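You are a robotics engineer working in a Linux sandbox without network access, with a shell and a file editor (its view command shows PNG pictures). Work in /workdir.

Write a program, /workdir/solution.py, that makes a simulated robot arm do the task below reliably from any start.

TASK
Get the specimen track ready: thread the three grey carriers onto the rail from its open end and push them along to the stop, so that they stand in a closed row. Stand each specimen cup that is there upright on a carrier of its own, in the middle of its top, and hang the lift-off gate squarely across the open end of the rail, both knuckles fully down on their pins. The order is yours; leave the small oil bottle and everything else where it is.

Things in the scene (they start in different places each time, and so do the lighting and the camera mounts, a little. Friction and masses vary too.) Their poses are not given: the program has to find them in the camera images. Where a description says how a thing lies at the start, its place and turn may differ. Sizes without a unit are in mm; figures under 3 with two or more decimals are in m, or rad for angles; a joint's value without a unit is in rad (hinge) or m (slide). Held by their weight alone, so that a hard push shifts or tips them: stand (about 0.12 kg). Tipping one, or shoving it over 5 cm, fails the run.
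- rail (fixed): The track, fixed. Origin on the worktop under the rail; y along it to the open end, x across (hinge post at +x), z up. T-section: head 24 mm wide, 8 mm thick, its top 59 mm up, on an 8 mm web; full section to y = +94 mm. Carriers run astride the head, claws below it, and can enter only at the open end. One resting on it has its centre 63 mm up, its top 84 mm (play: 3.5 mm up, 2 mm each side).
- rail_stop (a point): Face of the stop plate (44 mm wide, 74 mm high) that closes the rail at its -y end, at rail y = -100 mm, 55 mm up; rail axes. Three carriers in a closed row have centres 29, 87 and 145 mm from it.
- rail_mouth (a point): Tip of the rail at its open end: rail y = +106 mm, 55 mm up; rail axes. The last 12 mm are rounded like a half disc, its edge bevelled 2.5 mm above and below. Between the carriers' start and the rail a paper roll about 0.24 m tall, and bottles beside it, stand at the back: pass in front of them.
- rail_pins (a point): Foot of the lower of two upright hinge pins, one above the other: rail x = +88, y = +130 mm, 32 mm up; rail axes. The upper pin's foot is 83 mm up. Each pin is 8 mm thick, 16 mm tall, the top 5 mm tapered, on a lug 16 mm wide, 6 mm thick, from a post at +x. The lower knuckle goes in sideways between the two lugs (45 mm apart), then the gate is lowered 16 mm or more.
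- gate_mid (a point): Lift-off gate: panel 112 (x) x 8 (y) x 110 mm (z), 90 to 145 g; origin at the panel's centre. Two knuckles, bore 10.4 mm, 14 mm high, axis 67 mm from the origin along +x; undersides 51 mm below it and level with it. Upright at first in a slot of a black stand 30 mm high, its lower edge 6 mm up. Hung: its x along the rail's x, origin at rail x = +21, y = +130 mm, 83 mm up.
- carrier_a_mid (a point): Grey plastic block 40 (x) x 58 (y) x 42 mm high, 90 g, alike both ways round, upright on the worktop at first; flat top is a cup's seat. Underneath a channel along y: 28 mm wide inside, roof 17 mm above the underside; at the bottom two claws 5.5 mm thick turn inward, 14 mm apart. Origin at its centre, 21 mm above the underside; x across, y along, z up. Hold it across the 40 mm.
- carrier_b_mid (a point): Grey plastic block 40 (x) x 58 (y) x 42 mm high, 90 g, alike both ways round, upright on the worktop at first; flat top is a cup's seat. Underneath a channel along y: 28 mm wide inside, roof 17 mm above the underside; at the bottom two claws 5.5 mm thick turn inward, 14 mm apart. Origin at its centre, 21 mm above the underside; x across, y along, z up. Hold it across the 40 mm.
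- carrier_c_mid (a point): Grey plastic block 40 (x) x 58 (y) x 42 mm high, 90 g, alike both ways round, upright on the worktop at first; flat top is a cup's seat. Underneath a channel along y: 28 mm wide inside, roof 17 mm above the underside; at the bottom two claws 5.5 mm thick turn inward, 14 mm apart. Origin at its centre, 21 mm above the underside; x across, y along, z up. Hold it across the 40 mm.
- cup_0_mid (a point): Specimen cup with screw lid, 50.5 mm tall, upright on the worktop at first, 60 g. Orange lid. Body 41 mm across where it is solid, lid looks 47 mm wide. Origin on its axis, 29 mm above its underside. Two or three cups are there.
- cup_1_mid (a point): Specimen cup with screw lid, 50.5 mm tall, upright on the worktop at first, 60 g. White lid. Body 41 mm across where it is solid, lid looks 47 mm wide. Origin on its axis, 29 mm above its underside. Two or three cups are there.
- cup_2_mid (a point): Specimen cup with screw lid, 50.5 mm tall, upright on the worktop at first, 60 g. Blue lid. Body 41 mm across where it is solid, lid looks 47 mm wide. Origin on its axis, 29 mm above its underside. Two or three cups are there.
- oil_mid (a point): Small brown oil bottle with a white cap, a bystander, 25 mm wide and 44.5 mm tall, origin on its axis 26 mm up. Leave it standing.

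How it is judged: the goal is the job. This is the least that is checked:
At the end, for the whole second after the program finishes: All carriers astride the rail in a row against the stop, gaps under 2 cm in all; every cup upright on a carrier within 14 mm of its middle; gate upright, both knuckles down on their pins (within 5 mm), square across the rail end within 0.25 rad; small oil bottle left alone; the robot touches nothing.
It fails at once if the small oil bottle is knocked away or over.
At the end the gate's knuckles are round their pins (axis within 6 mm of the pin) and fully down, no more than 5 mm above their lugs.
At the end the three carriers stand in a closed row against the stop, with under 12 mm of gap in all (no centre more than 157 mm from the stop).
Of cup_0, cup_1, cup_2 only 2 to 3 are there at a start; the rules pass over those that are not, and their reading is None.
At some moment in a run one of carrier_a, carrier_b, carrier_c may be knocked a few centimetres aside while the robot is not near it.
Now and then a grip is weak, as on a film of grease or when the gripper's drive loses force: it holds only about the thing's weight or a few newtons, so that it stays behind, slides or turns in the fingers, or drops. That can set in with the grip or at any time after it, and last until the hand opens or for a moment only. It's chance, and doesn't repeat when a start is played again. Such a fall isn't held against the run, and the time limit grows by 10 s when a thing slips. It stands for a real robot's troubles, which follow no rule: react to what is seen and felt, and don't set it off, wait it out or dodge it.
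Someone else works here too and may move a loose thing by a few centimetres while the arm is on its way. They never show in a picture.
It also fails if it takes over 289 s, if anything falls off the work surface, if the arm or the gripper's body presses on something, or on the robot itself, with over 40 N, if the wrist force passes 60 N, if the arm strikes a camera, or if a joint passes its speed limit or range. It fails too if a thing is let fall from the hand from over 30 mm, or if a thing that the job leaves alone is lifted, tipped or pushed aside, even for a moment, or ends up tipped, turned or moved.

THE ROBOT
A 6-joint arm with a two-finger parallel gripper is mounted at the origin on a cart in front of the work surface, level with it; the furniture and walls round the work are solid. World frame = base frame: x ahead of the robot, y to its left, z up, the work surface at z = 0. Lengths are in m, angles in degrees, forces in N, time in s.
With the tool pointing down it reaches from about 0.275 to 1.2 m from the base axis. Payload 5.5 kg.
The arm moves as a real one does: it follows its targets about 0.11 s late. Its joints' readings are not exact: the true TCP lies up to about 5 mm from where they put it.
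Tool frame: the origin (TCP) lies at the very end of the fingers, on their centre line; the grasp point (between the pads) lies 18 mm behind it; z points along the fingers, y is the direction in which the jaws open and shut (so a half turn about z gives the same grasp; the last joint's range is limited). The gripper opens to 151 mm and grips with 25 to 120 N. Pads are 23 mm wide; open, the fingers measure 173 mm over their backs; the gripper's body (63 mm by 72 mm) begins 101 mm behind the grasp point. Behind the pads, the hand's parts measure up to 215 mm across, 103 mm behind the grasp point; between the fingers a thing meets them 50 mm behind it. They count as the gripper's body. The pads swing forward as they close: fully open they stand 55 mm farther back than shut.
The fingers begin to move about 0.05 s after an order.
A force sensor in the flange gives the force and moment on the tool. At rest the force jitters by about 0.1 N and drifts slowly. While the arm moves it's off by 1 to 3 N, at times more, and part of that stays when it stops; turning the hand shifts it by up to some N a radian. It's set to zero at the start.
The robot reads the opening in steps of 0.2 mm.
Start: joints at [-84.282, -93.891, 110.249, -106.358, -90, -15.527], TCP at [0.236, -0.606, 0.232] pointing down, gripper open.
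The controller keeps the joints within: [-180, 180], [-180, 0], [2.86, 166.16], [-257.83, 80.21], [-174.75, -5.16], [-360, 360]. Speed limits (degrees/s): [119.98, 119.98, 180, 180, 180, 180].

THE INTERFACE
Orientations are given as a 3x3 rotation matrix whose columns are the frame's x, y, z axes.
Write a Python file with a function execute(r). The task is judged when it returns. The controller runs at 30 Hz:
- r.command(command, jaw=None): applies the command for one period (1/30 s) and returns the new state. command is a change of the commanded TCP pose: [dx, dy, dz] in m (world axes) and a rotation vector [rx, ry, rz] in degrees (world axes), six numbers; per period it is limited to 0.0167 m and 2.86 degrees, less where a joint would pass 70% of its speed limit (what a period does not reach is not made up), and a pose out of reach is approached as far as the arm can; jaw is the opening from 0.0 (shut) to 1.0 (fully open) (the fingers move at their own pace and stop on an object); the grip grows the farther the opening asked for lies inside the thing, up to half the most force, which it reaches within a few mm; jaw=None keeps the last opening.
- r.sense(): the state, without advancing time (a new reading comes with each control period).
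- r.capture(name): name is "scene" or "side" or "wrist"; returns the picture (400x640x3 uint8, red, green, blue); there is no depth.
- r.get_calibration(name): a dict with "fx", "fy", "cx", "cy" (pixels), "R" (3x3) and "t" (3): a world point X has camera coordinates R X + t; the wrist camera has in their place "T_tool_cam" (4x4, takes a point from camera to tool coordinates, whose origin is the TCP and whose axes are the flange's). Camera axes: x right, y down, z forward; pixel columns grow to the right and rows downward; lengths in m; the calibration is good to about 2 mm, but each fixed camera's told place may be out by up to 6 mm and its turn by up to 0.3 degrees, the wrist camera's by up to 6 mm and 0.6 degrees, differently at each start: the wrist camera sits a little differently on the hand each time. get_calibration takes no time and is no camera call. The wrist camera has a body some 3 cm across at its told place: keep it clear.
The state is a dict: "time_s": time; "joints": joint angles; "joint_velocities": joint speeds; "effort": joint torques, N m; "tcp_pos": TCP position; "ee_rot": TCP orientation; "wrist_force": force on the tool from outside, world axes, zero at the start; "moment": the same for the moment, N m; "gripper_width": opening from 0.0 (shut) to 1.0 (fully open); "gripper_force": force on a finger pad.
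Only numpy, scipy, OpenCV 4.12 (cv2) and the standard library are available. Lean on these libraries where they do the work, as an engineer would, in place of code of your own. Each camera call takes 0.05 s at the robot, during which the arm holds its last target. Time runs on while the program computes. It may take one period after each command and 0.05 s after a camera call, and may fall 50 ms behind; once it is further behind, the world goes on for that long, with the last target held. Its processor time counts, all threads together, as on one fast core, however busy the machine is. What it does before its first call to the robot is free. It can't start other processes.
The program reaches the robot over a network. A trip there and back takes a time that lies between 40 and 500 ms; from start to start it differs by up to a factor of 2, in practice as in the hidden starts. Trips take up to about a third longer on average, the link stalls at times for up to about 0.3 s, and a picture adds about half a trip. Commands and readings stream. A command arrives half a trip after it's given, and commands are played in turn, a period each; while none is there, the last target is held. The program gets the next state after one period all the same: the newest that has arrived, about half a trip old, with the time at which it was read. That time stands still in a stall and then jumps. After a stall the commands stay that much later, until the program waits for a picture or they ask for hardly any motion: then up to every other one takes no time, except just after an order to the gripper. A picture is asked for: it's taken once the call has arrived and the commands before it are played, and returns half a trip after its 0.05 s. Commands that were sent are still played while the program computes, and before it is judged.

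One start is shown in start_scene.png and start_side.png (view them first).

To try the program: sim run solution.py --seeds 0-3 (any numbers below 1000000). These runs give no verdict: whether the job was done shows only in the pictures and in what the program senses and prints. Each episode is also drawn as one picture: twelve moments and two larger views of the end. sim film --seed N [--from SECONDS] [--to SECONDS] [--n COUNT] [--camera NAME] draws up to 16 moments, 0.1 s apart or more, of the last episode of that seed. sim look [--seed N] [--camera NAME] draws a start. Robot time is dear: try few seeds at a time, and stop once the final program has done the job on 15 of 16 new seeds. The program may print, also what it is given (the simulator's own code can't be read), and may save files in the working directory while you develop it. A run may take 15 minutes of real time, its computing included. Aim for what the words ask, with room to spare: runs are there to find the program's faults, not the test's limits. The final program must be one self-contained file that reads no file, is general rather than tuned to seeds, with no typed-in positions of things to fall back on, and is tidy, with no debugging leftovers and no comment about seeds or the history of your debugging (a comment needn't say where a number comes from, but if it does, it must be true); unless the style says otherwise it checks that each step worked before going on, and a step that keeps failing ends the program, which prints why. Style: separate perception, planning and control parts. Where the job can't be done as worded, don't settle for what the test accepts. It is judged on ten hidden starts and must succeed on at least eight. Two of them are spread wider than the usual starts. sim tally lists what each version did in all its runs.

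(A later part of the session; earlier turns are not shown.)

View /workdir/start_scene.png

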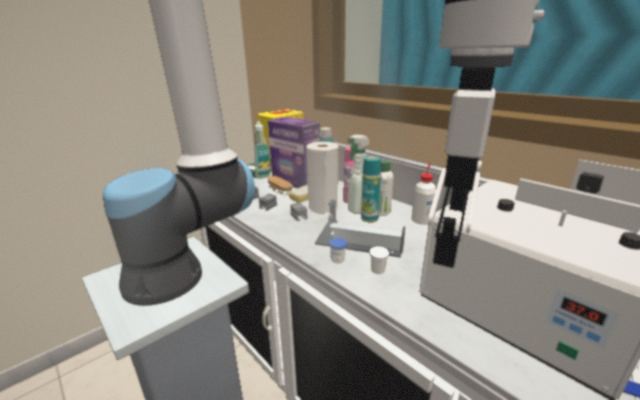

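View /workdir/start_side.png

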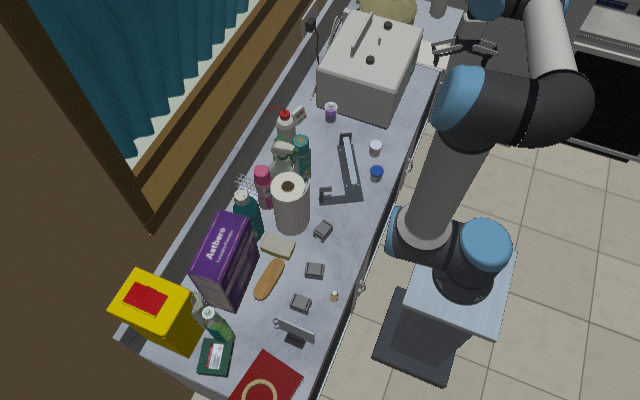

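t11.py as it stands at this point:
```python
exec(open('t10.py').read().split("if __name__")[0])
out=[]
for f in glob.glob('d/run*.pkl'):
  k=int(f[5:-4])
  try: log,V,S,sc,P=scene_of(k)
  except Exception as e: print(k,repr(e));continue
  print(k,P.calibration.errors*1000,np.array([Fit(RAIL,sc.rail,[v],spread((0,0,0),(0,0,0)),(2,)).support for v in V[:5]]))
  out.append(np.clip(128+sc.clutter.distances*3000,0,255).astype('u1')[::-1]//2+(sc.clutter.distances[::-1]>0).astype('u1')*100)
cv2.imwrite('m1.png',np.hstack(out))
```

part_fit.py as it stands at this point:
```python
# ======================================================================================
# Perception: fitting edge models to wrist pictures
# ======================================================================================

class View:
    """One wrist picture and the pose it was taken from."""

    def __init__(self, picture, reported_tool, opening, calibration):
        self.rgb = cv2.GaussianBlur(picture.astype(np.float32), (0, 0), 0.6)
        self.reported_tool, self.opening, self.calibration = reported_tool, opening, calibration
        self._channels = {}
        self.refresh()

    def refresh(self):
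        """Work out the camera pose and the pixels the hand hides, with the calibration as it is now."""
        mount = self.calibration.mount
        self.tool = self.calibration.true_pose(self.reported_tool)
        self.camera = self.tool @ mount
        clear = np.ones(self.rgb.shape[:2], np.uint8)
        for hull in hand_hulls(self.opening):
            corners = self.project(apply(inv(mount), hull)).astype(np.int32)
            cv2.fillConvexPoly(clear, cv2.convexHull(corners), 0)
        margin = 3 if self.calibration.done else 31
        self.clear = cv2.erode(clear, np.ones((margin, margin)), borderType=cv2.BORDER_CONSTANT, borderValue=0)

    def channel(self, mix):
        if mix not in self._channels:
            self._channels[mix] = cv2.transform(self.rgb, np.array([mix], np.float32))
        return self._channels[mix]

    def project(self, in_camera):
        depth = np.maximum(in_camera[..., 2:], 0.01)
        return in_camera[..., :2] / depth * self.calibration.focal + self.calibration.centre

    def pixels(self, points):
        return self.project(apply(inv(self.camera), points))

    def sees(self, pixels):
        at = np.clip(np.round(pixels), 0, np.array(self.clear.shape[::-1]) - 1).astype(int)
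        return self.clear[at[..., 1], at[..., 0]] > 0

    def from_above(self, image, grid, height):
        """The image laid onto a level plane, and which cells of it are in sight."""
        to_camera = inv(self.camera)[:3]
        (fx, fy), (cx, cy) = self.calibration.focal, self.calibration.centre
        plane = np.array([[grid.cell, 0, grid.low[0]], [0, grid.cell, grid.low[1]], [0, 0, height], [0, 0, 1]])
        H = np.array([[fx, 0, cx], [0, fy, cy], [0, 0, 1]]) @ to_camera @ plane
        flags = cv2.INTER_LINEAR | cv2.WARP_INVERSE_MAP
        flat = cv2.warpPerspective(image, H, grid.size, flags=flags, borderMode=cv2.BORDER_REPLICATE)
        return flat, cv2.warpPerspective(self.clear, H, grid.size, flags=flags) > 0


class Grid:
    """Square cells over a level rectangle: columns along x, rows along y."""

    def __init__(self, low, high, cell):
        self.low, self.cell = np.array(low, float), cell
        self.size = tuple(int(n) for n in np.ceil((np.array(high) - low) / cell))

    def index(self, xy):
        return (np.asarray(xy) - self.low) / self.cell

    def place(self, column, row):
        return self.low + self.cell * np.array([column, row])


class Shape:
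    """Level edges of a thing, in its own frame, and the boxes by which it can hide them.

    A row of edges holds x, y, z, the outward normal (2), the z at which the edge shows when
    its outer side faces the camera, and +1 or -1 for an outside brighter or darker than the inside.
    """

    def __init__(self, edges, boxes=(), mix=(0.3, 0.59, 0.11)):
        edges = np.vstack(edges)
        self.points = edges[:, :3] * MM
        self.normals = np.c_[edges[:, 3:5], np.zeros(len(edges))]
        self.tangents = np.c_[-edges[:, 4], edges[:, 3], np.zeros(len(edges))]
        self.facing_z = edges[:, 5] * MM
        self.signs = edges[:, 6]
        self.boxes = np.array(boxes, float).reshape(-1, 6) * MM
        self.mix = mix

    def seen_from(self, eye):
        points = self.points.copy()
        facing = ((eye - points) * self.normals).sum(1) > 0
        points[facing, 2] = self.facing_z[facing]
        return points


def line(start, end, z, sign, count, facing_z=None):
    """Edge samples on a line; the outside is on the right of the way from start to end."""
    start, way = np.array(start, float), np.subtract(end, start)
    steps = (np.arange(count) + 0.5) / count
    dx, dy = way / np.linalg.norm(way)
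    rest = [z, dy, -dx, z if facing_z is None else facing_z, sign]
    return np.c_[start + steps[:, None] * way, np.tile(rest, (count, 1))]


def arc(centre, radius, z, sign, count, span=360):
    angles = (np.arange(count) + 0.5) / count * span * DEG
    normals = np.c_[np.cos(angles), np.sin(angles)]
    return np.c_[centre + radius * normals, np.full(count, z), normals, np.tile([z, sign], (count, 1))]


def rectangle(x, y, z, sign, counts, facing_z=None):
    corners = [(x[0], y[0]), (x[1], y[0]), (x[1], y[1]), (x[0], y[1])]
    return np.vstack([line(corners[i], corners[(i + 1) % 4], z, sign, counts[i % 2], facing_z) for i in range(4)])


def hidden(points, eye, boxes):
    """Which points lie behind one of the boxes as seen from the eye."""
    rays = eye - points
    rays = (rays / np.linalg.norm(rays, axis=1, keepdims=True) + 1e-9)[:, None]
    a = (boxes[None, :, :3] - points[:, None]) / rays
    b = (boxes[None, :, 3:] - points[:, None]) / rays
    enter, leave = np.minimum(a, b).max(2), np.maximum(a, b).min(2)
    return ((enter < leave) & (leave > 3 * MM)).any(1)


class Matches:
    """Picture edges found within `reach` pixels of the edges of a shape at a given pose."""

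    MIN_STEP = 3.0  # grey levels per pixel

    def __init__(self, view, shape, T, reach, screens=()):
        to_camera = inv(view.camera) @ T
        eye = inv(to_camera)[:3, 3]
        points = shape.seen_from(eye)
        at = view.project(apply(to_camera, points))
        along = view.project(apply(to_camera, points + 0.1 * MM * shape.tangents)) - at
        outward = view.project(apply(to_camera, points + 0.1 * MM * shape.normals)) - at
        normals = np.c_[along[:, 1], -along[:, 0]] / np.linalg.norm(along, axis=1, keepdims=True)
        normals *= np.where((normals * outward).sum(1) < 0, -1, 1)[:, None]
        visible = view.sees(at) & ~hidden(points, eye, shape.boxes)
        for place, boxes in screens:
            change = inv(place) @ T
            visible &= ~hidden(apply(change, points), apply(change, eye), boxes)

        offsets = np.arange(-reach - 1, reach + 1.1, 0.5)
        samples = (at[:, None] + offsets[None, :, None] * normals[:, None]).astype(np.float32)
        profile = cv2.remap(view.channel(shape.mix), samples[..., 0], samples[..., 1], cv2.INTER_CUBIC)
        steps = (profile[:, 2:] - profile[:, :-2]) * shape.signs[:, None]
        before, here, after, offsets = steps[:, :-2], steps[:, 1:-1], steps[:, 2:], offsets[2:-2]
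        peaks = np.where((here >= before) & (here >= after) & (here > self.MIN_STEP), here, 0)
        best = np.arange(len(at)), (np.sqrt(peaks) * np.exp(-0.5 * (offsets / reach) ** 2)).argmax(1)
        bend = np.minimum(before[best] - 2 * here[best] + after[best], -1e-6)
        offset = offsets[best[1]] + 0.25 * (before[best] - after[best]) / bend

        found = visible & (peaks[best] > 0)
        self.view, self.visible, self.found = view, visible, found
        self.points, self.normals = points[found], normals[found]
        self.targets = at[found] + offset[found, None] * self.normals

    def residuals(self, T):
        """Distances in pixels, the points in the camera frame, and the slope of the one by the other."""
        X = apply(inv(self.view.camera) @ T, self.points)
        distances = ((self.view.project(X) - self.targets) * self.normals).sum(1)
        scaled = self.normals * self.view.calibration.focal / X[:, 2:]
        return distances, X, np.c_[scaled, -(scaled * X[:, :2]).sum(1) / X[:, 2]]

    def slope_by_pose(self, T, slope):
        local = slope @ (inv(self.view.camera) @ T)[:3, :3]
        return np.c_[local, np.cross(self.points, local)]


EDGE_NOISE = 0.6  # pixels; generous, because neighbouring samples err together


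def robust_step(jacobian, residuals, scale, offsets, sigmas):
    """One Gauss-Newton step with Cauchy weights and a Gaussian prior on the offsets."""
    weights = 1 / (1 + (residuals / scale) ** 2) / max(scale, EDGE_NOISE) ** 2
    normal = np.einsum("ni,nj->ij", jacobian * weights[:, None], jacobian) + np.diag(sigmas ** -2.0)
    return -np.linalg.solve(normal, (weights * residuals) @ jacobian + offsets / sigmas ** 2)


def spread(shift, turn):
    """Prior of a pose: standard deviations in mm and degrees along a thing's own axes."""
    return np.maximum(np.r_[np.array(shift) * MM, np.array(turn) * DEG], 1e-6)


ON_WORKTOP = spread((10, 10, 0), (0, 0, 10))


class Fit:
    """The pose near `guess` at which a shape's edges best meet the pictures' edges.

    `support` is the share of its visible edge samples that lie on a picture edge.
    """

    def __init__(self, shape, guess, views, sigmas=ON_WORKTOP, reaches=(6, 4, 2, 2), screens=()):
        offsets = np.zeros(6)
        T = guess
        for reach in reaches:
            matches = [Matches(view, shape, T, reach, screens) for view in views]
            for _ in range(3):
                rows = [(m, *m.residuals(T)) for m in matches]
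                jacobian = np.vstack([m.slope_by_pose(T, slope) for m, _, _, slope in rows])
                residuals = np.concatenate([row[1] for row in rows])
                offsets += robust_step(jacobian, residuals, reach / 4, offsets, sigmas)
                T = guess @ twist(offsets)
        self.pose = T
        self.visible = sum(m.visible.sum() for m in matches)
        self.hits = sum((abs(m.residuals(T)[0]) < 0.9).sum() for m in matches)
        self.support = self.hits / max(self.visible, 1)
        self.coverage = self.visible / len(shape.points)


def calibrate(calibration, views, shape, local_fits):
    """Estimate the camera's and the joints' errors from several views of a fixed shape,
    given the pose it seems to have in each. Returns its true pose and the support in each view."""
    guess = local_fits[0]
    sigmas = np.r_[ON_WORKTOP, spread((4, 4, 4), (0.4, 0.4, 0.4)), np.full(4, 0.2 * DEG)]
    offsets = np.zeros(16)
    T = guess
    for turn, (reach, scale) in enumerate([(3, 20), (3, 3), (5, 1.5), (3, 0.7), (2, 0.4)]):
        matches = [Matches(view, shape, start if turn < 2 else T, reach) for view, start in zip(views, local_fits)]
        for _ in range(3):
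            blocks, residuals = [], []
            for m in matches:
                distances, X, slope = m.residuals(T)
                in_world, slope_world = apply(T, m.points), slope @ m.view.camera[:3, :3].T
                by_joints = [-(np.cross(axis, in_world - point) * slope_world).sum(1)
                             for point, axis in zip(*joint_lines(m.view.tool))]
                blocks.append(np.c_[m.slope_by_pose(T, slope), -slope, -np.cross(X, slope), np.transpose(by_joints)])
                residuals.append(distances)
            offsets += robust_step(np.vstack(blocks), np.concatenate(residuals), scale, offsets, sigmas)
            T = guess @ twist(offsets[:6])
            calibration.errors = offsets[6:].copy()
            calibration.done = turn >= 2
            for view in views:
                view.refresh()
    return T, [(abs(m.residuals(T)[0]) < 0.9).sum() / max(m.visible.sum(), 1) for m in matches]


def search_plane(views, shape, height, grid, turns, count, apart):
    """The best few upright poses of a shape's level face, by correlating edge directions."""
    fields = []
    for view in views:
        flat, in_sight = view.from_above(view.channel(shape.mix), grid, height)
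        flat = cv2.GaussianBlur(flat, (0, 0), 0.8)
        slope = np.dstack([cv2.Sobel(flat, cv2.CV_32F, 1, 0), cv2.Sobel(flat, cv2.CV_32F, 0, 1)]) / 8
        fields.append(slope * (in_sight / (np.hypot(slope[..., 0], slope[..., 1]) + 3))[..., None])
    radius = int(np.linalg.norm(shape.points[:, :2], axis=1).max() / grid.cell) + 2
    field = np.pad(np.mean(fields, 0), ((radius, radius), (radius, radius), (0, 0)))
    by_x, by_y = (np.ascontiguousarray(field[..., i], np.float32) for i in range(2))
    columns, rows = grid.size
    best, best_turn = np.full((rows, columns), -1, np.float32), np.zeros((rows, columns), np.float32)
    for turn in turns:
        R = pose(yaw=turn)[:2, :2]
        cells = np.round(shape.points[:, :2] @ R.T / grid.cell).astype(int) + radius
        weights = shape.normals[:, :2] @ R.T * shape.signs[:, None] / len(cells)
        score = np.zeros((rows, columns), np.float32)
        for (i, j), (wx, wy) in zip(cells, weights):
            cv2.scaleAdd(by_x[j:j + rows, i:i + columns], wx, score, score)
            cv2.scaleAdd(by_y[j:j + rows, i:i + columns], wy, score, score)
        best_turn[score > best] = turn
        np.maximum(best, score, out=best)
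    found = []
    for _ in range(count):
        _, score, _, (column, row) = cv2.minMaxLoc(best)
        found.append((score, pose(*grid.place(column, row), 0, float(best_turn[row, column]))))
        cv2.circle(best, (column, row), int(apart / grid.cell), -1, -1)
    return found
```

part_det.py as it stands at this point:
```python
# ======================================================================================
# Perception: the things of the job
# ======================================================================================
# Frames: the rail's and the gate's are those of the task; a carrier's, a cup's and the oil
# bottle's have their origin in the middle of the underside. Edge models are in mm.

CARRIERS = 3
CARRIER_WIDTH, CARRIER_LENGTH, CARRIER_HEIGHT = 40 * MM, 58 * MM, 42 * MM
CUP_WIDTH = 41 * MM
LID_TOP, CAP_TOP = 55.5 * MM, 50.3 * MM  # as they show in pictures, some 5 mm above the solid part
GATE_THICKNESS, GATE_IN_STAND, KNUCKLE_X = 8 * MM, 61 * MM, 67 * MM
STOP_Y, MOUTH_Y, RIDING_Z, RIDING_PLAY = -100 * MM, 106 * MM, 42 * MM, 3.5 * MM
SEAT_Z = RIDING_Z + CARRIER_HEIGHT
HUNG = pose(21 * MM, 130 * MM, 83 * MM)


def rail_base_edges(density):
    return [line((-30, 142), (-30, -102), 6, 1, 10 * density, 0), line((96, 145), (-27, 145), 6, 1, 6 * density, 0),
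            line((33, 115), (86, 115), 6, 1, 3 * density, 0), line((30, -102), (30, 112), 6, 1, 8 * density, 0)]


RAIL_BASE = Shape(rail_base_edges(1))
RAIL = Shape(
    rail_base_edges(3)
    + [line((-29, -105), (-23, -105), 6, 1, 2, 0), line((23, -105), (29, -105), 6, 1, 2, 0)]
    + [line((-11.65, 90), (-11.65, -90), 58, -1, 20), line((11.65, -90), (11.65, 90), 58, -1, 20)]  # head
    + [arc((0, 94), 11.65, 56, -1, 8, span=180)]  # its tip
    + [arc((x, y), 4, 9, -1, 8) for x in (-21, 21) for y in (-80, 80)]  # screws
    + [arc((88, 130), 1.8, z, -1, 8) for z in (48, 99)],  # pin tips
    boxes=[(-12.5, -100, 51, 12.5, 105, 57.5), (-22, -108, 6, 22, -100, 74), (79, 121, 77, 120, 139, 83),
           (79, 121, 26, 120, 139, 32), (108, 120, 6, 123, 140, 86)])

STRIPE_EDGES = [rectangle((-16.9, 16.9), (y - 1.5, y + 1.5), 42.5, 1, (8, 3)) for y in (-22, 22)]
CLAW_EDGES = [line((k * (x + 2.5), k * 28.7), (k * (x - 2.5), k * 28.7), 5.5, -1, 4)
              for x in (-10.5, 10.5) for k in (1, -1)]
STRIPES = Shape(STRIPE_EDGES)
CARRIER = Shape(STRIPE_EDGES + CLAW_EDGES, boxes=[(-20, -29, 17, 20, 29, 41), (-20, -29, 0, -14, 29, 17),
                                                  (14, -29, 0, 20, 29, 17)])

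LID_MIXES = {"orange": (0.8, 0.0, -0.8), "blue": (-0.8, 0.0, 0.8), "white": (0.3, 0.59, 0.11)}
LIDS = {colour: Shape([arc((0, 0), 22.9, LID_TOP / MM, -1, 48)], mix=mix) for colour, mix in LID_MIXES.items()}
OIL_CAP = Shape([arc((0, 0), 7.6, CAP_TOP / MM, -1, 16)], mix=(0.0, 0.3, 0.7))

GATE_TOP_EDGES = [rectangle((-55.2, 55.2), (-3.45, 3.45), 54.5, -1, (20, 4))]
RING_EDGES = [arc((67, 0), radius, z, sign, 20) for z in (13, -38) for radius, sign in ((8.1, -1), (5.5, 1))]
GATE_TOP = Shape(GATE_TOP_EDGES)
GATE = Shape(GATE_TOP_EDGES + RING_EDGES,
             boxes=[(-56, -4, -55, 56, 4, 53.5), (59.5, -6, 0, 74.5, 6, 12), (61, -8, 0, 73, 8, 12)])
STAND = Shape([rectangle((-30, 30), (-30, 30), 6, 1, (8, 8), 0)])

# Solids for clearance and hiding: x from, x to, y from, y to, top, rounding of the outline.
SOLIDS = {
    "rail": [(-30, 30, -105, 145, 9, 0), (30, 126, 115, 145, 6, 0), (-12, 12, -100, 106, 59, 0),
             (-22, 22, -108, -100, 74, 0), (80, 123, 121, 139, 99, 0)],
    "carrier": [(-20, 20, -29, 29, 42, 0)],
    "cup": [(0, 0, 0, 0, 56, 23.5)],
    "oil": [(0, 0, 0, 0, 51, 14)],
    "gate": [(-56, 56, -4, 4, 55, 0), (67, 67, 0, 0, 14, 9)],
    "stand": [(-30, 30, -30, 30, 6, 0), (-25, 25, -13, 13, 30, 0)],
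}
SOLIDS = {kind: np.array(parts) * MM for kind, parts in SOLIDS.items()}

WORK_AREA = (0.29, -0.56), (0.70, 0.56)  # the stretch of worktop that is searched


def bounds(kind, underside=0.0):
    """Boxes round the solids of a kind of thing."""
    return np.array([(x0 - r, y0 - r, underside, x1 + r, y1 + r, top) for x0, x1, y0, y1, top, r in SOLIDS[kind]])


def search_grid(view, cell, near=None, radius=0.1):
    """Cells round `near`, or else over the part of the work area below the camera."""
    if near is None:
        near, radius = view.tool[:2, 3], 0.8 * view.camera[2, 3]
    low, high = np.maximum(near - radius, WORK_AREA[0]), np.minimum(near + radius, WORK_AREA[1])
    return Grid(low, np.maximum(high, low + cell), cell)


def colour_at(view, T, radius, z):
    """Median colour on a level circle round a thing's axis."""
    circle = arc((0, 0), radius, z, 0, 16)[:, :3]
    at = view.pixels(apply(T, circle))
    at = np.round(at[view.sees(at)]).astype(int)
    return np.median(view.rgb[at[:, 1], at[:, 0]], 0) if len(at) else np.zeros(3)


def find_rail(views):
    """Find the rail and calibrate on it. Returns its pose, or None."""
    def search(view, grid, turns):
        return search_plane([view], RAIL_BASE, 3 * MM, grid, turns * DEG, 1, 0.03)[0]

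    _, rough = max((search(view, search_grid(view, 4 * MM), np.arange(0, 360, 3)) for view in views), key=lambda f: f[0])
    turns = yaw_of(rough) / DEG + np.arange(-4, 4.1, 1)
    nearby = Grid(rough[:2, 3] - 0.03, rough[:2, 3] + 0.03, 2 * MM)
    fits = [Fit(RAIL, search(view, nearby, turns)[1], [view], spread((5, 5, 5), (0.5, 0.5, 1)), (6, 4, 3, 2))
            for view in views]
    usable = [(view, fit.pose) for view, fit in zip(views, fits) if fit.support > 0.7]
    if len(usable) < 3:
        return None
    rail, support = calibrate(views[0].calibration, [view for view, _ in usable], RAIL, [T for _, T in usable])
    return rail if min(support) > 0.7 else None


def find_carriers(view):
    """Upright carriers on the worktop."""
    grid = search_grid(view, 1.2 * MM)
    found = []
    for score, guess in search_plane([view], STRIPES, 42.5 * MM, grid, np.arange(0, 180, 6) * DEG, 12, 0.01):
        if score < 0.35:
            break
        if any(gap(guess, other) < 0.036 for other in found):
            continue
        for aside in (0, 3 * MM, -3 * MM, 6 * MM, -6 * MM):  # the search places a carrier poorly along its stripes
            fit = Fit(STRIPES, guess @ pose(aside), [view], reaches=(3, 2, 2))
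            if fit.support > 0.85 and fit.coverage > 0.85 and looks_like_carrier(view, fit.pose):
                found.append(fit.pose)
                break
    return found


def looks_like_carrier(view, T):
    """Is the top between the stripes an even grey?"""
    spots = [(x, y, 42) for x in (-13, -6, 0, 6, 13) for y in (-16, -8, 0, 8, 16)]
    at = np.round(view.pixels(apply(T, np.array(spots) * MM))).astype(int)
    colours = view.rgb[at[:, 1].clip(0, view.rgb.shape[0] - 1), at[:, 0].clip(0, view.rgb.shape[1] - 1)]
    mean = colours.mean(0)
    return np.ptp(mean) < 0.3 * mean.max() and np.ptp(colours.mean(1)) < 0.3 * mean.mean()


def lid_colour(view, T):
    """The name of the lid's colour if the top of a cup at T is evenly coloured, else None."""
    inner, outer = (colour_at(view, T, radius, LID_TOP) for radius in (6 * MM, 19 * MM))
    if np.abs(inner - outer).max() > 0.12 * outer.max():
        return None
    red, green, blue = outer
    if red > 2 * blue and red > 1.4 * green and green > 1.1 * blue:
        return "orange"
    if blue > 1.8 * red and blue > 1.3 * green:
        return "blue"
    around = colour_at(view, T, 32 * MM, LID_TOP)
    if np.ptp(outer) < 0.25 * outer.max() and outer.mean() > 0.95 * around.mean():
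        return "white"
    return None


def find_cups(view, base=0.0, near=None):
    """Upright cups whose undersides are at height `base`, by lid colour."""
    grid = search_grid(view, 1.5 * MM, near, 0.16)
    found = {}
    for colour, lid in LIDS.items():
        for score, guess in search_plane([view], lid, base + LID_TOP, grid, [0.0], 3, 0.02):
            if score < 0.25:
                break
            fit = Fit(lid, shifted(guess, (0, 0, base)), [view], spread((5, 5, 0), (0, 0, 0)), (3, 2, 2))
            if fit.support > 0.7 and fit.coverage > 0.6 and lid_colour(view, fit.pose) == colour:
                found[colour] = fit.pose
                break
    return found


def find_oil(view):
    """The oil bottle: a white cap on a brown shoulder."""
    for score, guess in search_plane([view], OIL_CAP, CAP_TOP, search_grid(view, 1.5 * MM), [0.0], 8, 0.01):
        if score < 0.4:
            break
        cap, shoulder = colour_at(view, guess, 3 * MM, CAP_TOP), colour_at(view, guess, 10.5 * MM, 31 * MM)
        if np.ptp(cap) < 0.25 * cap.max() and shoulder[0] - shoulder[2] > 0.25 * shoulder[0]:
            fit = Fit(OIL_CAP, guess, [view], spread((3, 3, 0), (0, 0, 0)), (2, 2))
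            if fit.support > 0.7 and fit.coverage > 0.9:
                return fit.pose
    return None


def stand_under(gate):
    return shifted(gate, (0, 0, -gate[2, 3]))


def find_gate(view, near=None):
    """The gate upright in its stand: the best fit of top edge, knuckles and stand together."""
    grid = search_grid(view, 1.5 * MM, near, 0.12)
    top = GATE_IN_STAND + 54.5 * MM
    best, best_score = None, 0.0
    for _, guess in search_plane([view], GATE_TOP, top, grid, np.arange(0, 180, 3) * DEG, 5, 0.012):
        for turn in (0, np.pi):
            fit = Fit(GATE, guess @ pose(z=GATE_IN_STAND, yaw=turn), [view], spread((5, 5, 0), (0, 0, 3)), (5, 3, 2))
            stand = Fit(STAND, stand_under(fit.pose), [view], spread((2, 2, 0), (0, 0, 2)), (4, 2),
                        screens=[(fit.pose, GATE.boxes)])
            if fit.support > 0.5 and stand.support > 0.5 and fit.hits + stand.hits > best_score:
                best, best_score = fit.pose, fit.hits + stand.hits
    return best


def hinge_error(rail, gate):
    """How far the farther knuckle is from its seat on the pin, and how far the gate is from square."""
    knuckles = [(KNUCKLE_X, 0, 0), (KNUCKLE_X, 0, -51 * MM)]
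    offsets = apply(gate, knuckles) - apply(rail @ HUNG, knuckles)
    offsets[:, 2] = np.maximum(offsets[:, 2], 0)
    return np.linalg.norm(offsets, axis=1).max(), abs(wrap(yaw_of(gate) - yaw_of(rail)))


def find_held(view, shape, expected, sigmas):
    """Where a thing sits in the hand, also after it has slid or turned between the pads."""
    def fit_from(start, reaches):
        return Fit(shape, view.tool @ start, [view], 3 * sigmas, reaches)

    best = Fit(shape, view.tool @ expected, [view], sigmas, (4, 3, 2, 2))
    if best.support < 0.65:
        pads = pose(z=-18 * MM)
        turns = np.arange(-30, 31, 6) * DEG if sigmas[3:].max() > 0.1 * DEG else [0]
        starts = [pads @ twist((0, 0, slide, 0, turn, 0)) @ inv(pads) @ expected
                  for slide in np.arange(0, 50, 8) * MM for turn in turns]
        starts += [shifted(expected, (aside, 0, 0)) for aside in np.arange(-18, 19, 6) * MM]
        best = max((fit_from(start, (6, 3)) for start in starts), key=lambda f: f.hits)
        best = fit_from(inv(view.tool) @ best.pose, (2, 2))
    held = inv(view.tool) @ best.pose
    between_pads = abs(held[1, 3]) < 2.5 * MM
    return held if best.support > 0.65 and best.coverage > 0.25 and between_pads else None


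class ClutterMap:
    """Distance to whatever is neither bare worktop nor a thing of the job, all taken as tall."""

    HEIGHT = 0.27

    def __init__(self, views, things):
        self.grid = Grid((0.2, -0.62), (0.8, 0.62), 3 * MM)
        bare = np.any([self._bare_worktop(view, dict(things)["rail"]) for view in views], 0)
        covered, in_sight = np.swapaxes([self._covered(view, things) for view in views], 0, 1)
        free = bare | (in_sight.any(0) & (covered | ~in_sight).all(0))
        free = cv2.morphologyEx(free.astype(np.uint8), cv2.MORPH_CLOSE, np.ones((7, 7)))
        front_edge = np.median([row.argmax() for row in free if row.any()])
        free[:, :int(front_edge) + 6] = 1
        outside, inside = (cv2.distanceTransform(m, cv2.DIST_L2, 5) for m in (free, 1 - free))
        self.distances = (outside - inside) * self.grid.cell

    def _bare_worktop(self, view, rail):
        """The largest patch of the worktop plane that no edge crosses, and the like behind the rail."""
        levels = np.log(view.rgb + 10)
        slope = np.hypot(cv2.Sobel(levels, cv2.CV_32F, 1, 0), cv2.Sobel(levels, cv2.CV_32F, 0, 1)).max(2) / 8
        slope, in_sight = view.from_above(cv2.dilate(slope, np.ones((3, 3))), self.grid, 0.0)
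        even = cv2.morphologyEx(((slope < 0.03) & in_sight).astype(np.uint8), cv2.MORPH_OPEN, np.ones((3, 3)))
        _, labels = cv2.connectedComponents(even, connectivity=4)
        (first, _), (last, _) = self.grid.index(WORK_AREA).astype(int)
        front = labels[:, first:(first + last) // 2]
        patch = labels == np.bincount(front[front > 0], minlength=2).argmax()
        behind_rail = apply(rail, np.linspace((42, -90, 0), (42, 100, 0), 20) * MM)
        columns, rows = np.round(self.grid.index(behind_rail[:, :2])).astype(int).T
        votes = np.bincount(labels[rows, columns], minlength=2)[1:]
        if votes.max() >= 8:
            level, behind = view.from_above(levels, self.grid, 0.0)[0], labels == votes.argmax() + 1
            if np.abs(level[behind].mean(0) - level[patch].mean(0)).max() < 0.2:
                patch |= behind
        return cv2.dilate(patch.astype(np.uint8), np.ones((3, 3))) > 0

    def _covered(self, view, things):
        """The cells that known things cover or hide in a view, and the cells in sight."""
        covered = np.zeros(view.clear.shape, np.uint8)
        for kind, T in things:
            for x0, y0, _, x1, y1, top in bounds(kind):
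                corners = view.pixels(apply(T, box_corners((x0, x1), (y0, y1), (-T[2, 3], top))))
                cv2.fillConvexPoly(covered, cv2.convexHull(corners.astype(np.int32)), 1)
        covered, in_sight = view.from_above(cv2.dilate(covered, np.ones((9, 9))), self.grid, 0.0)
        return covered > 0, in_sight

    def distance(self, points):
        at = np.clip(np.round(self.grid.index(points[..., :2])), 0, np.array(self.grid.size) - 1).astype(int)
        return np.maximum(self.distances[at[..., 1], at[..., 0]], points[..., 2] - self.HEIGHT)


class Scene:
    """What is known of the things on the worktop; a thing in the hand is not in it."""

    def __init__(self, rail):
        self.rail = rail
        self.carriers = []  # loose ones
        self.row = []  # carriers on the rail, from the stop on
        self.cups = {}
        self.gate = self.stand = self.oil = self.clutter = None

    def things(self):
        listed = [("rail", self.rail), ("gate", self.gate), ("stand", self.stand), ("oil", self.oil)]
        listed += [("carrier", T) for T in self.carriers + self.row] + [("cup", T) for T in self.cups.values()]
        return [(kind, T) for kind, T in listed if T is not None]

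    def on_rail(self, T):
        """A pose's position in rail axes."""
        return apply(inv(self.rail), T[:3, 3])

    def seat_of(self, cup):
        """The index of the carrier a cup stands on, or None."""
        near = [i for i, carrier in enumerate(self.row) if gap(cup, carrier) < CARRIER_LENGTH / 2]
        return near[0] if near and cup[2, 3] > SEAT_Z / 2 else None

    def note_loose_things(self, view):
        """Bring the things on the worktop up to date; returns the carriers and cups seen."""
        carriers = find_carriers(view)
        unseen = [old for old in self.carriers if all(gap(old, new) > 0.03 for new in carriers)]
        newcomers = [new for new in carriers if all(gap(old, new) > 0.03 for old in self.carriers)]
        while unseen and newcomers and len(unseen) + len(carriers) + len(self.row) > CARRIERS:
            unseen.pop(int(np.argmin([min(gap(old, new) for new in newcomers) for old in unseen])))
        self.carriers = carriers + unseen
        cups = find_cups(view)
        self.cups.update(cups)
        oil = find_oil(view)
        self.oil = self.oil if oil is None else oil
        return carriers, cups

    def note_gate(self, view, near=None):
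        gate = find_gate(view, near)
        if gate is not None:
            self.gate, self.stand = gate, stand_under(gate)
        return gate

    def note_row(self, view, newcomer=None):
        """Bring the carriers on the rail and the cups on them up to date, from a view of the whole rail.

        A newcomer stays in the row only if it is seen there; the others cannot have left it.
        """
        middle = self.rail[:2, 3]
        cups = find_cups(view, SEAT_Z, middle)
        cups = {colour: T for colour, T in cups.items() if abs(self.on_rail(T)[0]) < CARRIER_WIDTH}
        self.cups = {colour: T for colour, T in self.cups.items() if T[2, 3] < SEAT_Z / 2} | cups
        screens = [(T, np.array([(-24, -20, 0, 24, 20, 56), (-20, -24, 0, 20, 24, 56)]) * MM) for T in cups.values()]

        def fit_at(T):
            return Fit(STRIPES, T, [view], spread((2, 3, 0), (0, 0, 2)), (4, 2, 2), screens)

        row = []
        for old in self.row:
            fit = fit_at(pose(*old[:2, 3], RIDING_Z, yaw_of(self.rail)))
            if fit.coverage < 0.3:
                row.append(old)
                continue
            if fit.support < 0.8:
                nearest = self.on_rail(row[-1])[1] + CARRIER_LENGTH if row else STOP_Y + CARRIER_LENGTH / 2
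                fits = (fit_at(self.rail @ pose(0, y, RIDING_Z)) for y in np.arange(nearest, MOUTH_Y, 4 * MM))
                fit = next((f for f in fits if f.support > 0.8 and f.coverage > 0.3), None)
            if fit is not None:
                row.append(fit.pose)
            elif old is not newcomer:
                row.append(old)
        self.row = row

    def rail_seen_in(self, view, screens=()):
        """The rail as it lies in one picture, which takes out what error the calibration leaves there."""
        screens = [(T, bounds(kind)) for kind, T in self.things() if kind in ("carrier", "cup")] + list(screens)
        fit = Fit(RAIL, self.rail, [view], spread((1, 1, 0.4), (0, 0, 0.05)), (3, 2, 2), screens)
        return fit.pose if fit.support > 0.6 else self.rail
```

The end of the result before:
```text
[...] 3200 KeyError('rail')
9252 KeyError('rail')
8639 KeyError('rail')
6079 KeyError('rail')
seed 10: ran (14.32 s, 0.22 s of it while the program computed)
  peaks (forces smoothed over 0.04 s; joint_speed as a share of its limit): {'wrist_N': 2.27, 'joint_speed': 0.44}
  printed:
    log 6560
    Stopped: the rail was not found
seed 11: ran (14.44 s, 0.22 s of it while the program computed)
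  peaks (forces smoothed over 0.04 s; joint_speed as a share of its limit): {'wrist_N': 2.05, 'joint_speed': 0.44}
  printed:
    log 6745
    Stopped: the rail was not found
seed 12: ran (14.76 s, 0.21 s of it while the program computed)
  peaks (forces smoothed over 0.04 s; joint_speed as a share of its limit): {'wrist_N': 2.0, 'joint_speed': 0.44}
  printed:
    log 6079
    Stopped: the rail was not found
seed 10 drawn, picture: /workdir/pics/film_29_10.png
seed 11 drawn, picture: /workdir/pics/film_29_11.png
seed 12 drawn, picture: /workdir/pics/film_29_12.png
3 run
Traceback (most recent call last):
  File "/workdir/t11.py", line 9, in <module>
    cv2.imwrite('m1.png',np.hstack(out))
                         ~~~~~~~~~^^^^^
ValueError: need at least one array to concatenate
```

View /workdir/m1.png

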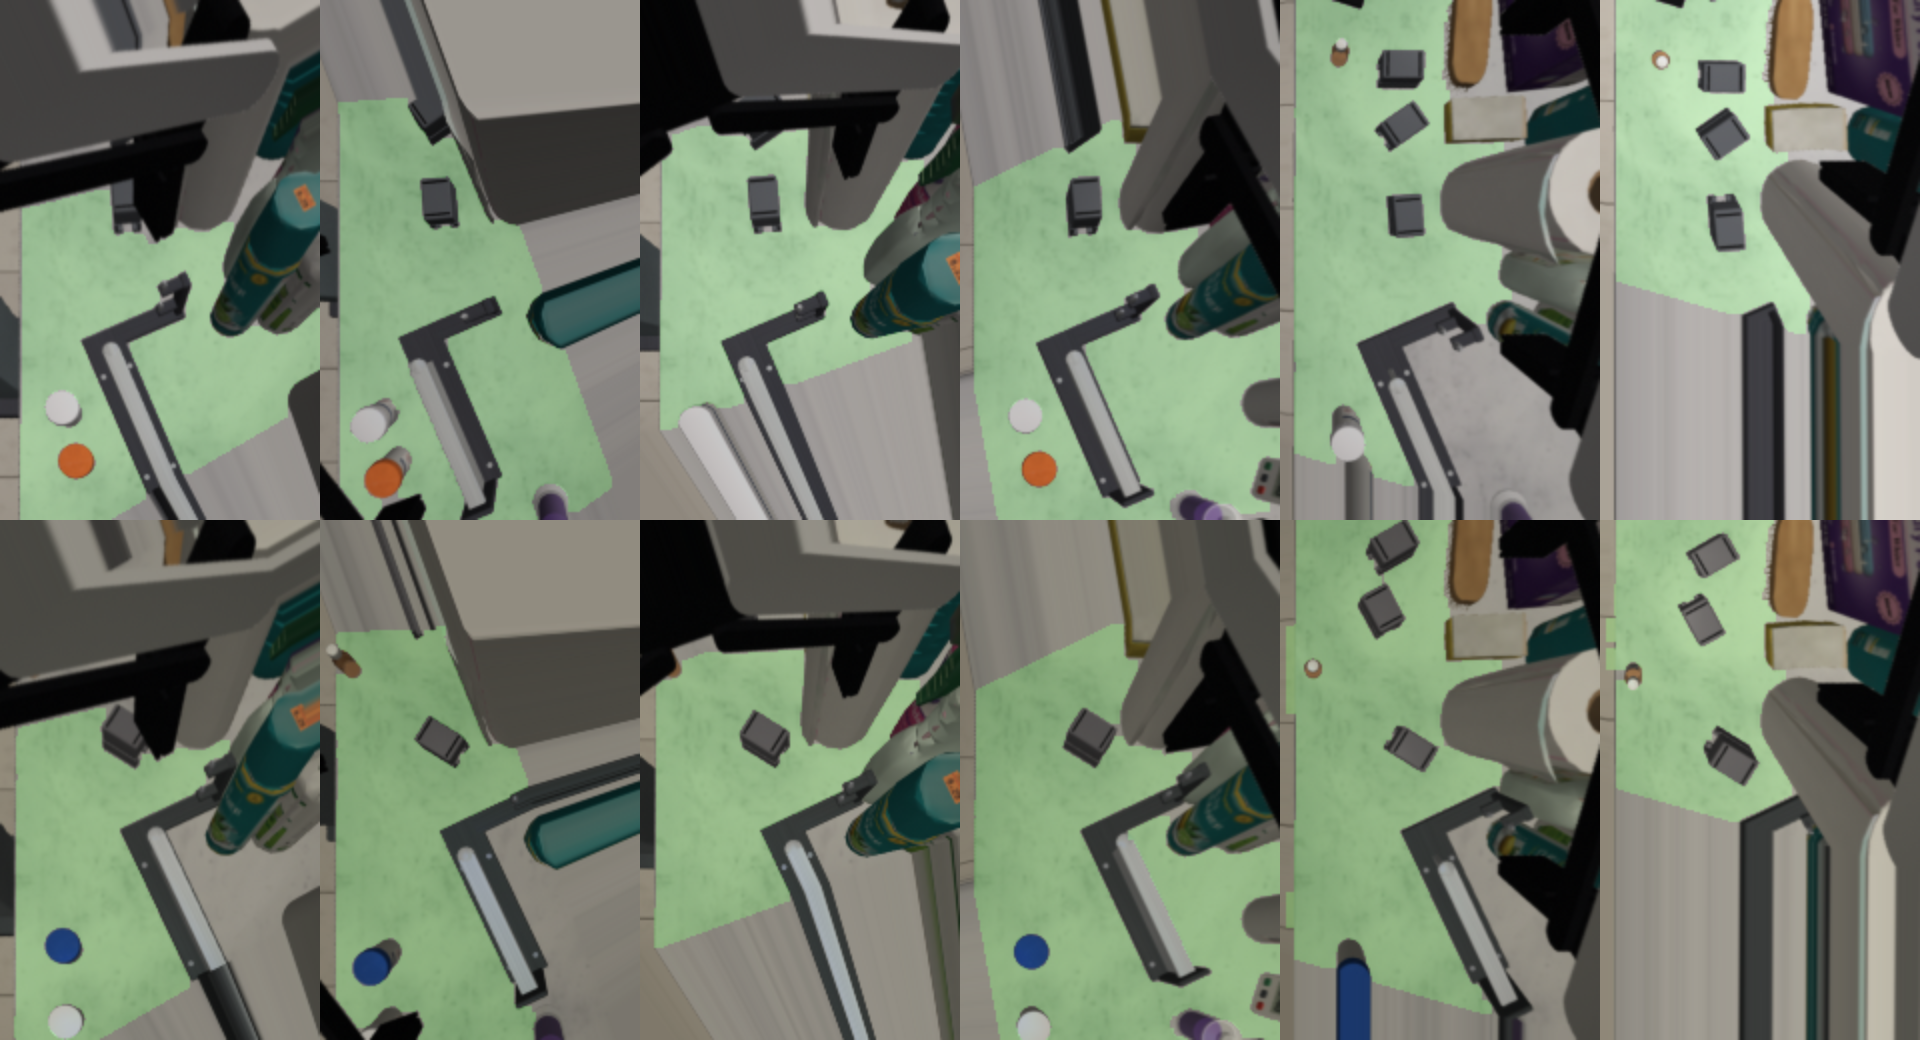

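```bash
cd /workdir; python3 - <<'E'
s=open('part_fit.py').read()
a=s.index("def search_plane");b=s.index("    columns, rows = grid.size")
s=s[:a]+'''def search_plane(view, shape, height, grid, turns, count, apart):
    """The best few upright poses of a shape's level face, by correlating edge directions."""
    radius = int(np.linalg.norm(shape.points[:, :2], axis=1).max() / grid.cell) + 2
    wider = Grid(grid.place(-radius, -radius), grid.place(*np.add(grid.size, radius + 1)), grid.cell)
    flat, in_sight = view.from_above(view.channel(shape.mix), wider, height)
    flat = cv2.GaussianBlur(flat, (0, 0), 0.8)
    by_x, by_y = cv2.Sobel(flat, cv2.CV_32F, 1, 0) / 8, cv2.Sobel(flat, cv2.CV_32F, 0, 1) / 8
    evening = in_sight / (cv2.magnitude(by_x, by_y) + 3)
    by_x, by_y = by_x * evening, by_y * evening
'''+s[b:]
open('part_fit.py','w').write(s)
s=open('part_det.py').read()
s=s.replace("search_plane([view],","search_plane(view,")
open('part_det.py','w').write(s)
E
OMP_NUM_THREADS=1 python3 t11.py
```

View /workdir/m1.png

```text
6560 [ 2.57 -3.26 -0.49  2.72  4.66  2.35 -2.91  0.24  4.99  4.99] [0.96 1.   1.   0.94 0.97]
5820 [-2.7   0.54  0.63  4.99  2.6   3.35 -1.66 -0.31  4.79  4.62] [0.96 0.99 1.   1.   0.98]
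6745 KeyError('rail')
2524 [-2.37  3.31  2.43  1.39  0.59 -3.37 -2.46 -0.01  4.47  3.95] [0.97 1.   0.98 0.99 0.97]
9492 [-1.05 -3.34 -1.46  3.15 -3.57 -4.36  2.34 -0.91  4.45  3.5 ] [0.96 0.98 1.   0.85 0.98]
3200 [ 3.15 -1.55 -0.72  4.67  2.01  1.67 -2.18  0.99  4.47  5.59] [0.82 1.   0.98 0.84 0.95]
9252 [-1.13  0.3  -0.62  2.62  3.59  2.64 -1.23  0.16  3.8   3.94] [0.94 0.8  0.97 0.99 0.97]
8639 [-0.53  1.31  1.03  5.53  0.74  4.29 -4.38  0.9   5.23  5.11] [0.96 0.99 1.   1.   0.97]
6079 [-0.93  2.8   0.8   3.81  5.57 -3.39 -1.43  0.54  4.86  5.28] [0.98 1.   1.   1.   0.95]
```

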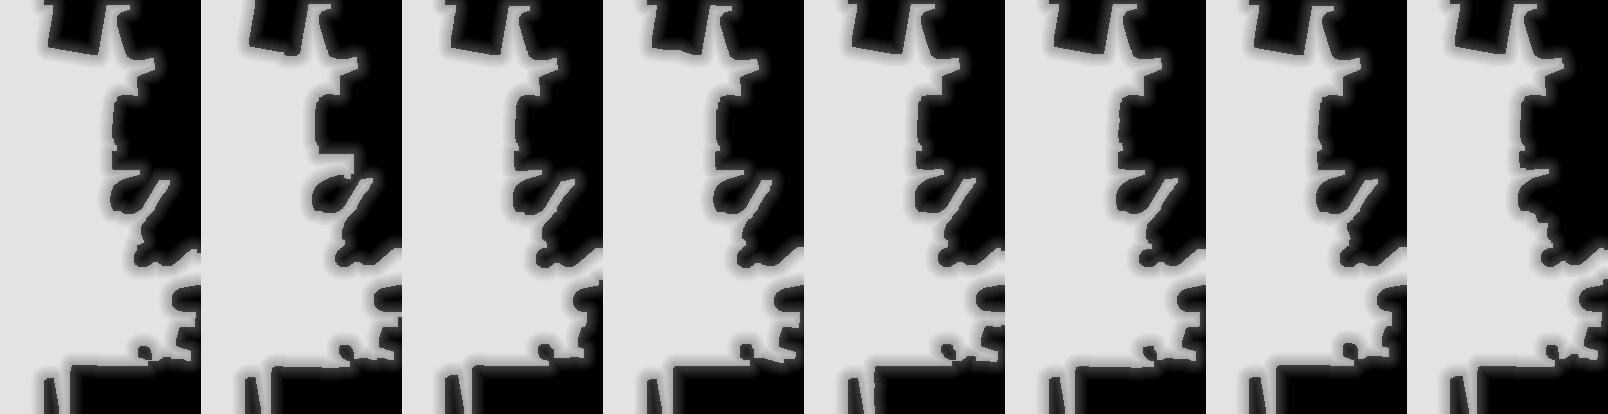

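```bash
cd /workdir; cat > t12.py <<'E'
exec(open('lib.py').read())
log,V,S=loadrun(6745);views=V[:5]
def search(view, grid, turns): return search_plane(view, RAIL_BASE, 3 * MM, grid, turns * DEG, 1, 0.03)[0]
R=[search(view, search_grid(view, 4 * MM), np.arange(0, 360, 3)) for view in views];print([(round(a,2),pp(b)) for a,b in R])
rough=max(R,key=lambda f:f[0])[1]
turns = yaw_of(rough) / DEG + np.arange(-4, 4.1, 1);nearby = Grid(rough[:2, 3] - 0.03, rough[:2, 3] + 0.03, 2 * MM)
fits = [Fit(RAIL, search(view, nearby, turns)[1], [view], spread((5, 5, 5), (0.5, 0.5, 1)), (6, 4, 3, 2)) for view in views]
print([(round(f.support,2),pp(f.pose)) for f in fits])
T,s=calibrate(V[0].calibration,views,RAIL,[f.pose for f in fits]);print(pp(T),s,V[0].calibration.errors*1000)
E
python3 t12.py
```

```text
[(0.87, array([ 478., -312.,    0.,   24.])), (0.62, array([ 514.  , -311.98,    0.  ,   27.  ])), (0.51, array([ 490.,  -30.,    0., -162.])), (0.88, array([ 498., -308.,    0.,   24.])), (0.87, array([ 498.  , -303.99,    0.  ,   24.  ]))]
[(np.float64(0.96), array([ 480.38, -311.33,   -1.24,   23.29])), (np.float64(0.23), array([ 510.35, -309.47,   -2.74,   23.3 ])), (np.float64(0.97), array([ 483.48, -309.18,    0.08,   23.4 ])), (np.float64(1.0), array([ 494.06, -307.21,   -1.59,   23.24])), (np.float64(0.95), array([ 497.67, -308.78,   -2.39,   23.23]))]
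[ 488.09 -310.39   -1.36   23.14] [np.float64(0.9590643274853801), np.float64(0.8846153846153846), np.float64(0.9620253164556962), np.float64(1.0), np.float64(0.9112426035502958)] [-1.88 -3.15 -2.46  5.15 -6.89 -0.69  1.42 -0.04  4.02  3.22]
```

```bash
cd /workdir; python3 - <<'E'
s=open('part_fit.py').read()
s=s.replace("    guess = local_fits[0]\n","    guess = pose(*local_fits[0][:2, 3], 0, yaw_of(local_fits[0]))\n")
open('part_fit.py','w').write(s)
s=open('part_det.py').read()
a=s.index("    def search(view, grid, turns):");b=s.index("    usable = [(view")
s=s[:a]+'''    def search(view, grid, turns, count):
        return search_plane(view, RAIL_BASE, 3 * MM, grid, turns * DEG, count, 8 * MM)

    def fit_near(view, rough):
        nearby = Grid(rough[:2, 3] - 0.035, rough[:2, 3] + 0.035, 2 * MM)
        guesses = search(view, nearby, yaw_of(rough) / DEG + np.arange(-4, 4.1, 1), 6)
        fits = [Fit(RAIL, guess, [view], spread((5, 5, 5), (0.5, 0.5, 1)), (8, 5, 3, 2)) for _, guess in guesses]
        return max(fits, key=lambda fit: fit.hits)

    firsts = [search(view, search_grid(view, 4 * MM), np.arange(0, 360, 3), 1)[0] for view in views]
    fits = [fit_near(view, max(firsts, key=lambda first: first[0])[1]) for view in views]
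'''+s[b:]
open('part_det.py','w').write(s)
E
OMP_NUM_THREADS=1 python3 t11.py; python3 - <<'E'
exec(open('lib.py').read())
log,V,S=loadrun(6745);r=find_rail(V[:5]);print(r is not None and pp(r))
cv2.imwrite('m1.png',np.hstack([draw(V[i],[(RAIL,r)] if r is not None else []) for i in (1,2)]))
E
```

View /workdir/m1.png

```text
6560 [ 2.4  -1.69 -4.21  2.81  4.83  4.37  1.6  -0.38  4.5   3.52] [0.96 1.   1.   0.92 0.98]
5820 [-2.91 -0.58  3.51  4.98  2.99  3.9   0.75 -0.02  4.09  4.14] [0.96 0.99 1.   1.   0.98]
6745 [-1.59 -4.16 -3.    2.64 -7.2  -4.58 -2.86  0.35  4.74  6.55] [0.96 0.89 0.97 1.   0.96]
2524 [-2.56  5.13 -1.91  1.55  1.08 -3.91  0.73  0.11  4.05  4.12] [1.   1.   0.98 0.99 0.97]
9492 [-1.04 -3.44 -2.24  2.48 -3.41 -6.5   0.43 -0.39  4.62  5.02] [0.95 0.99 1.   0.85 0.98]
3200 [ 3.21 -1.83  0.5   5.01  1.8   3.18 -0.75 -0.02  4.91  4.52] [0.82 1.   1.   0.84 0.96]
9252 [-1.33 -0.16  2.43  4.03  4.12  1.74 -0.35 -0.25  4.47  4.59] [0.94 0.81 0.98 0.99 0.97]
8639 [-0.73  3.46 -4.45  5.36  1.02  5.68  0.25  0.21  4.91  4.19] [0.96 0.99 1.   1.   0.97]
6079 [-1.06  1.78  3.37  3.7   5.68 -1.95  0.8   0.48  4.24  4.42] [0.98 1.   1.   1.   0.96]
[ 490.41 -308.63   -0.     23.39]
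```

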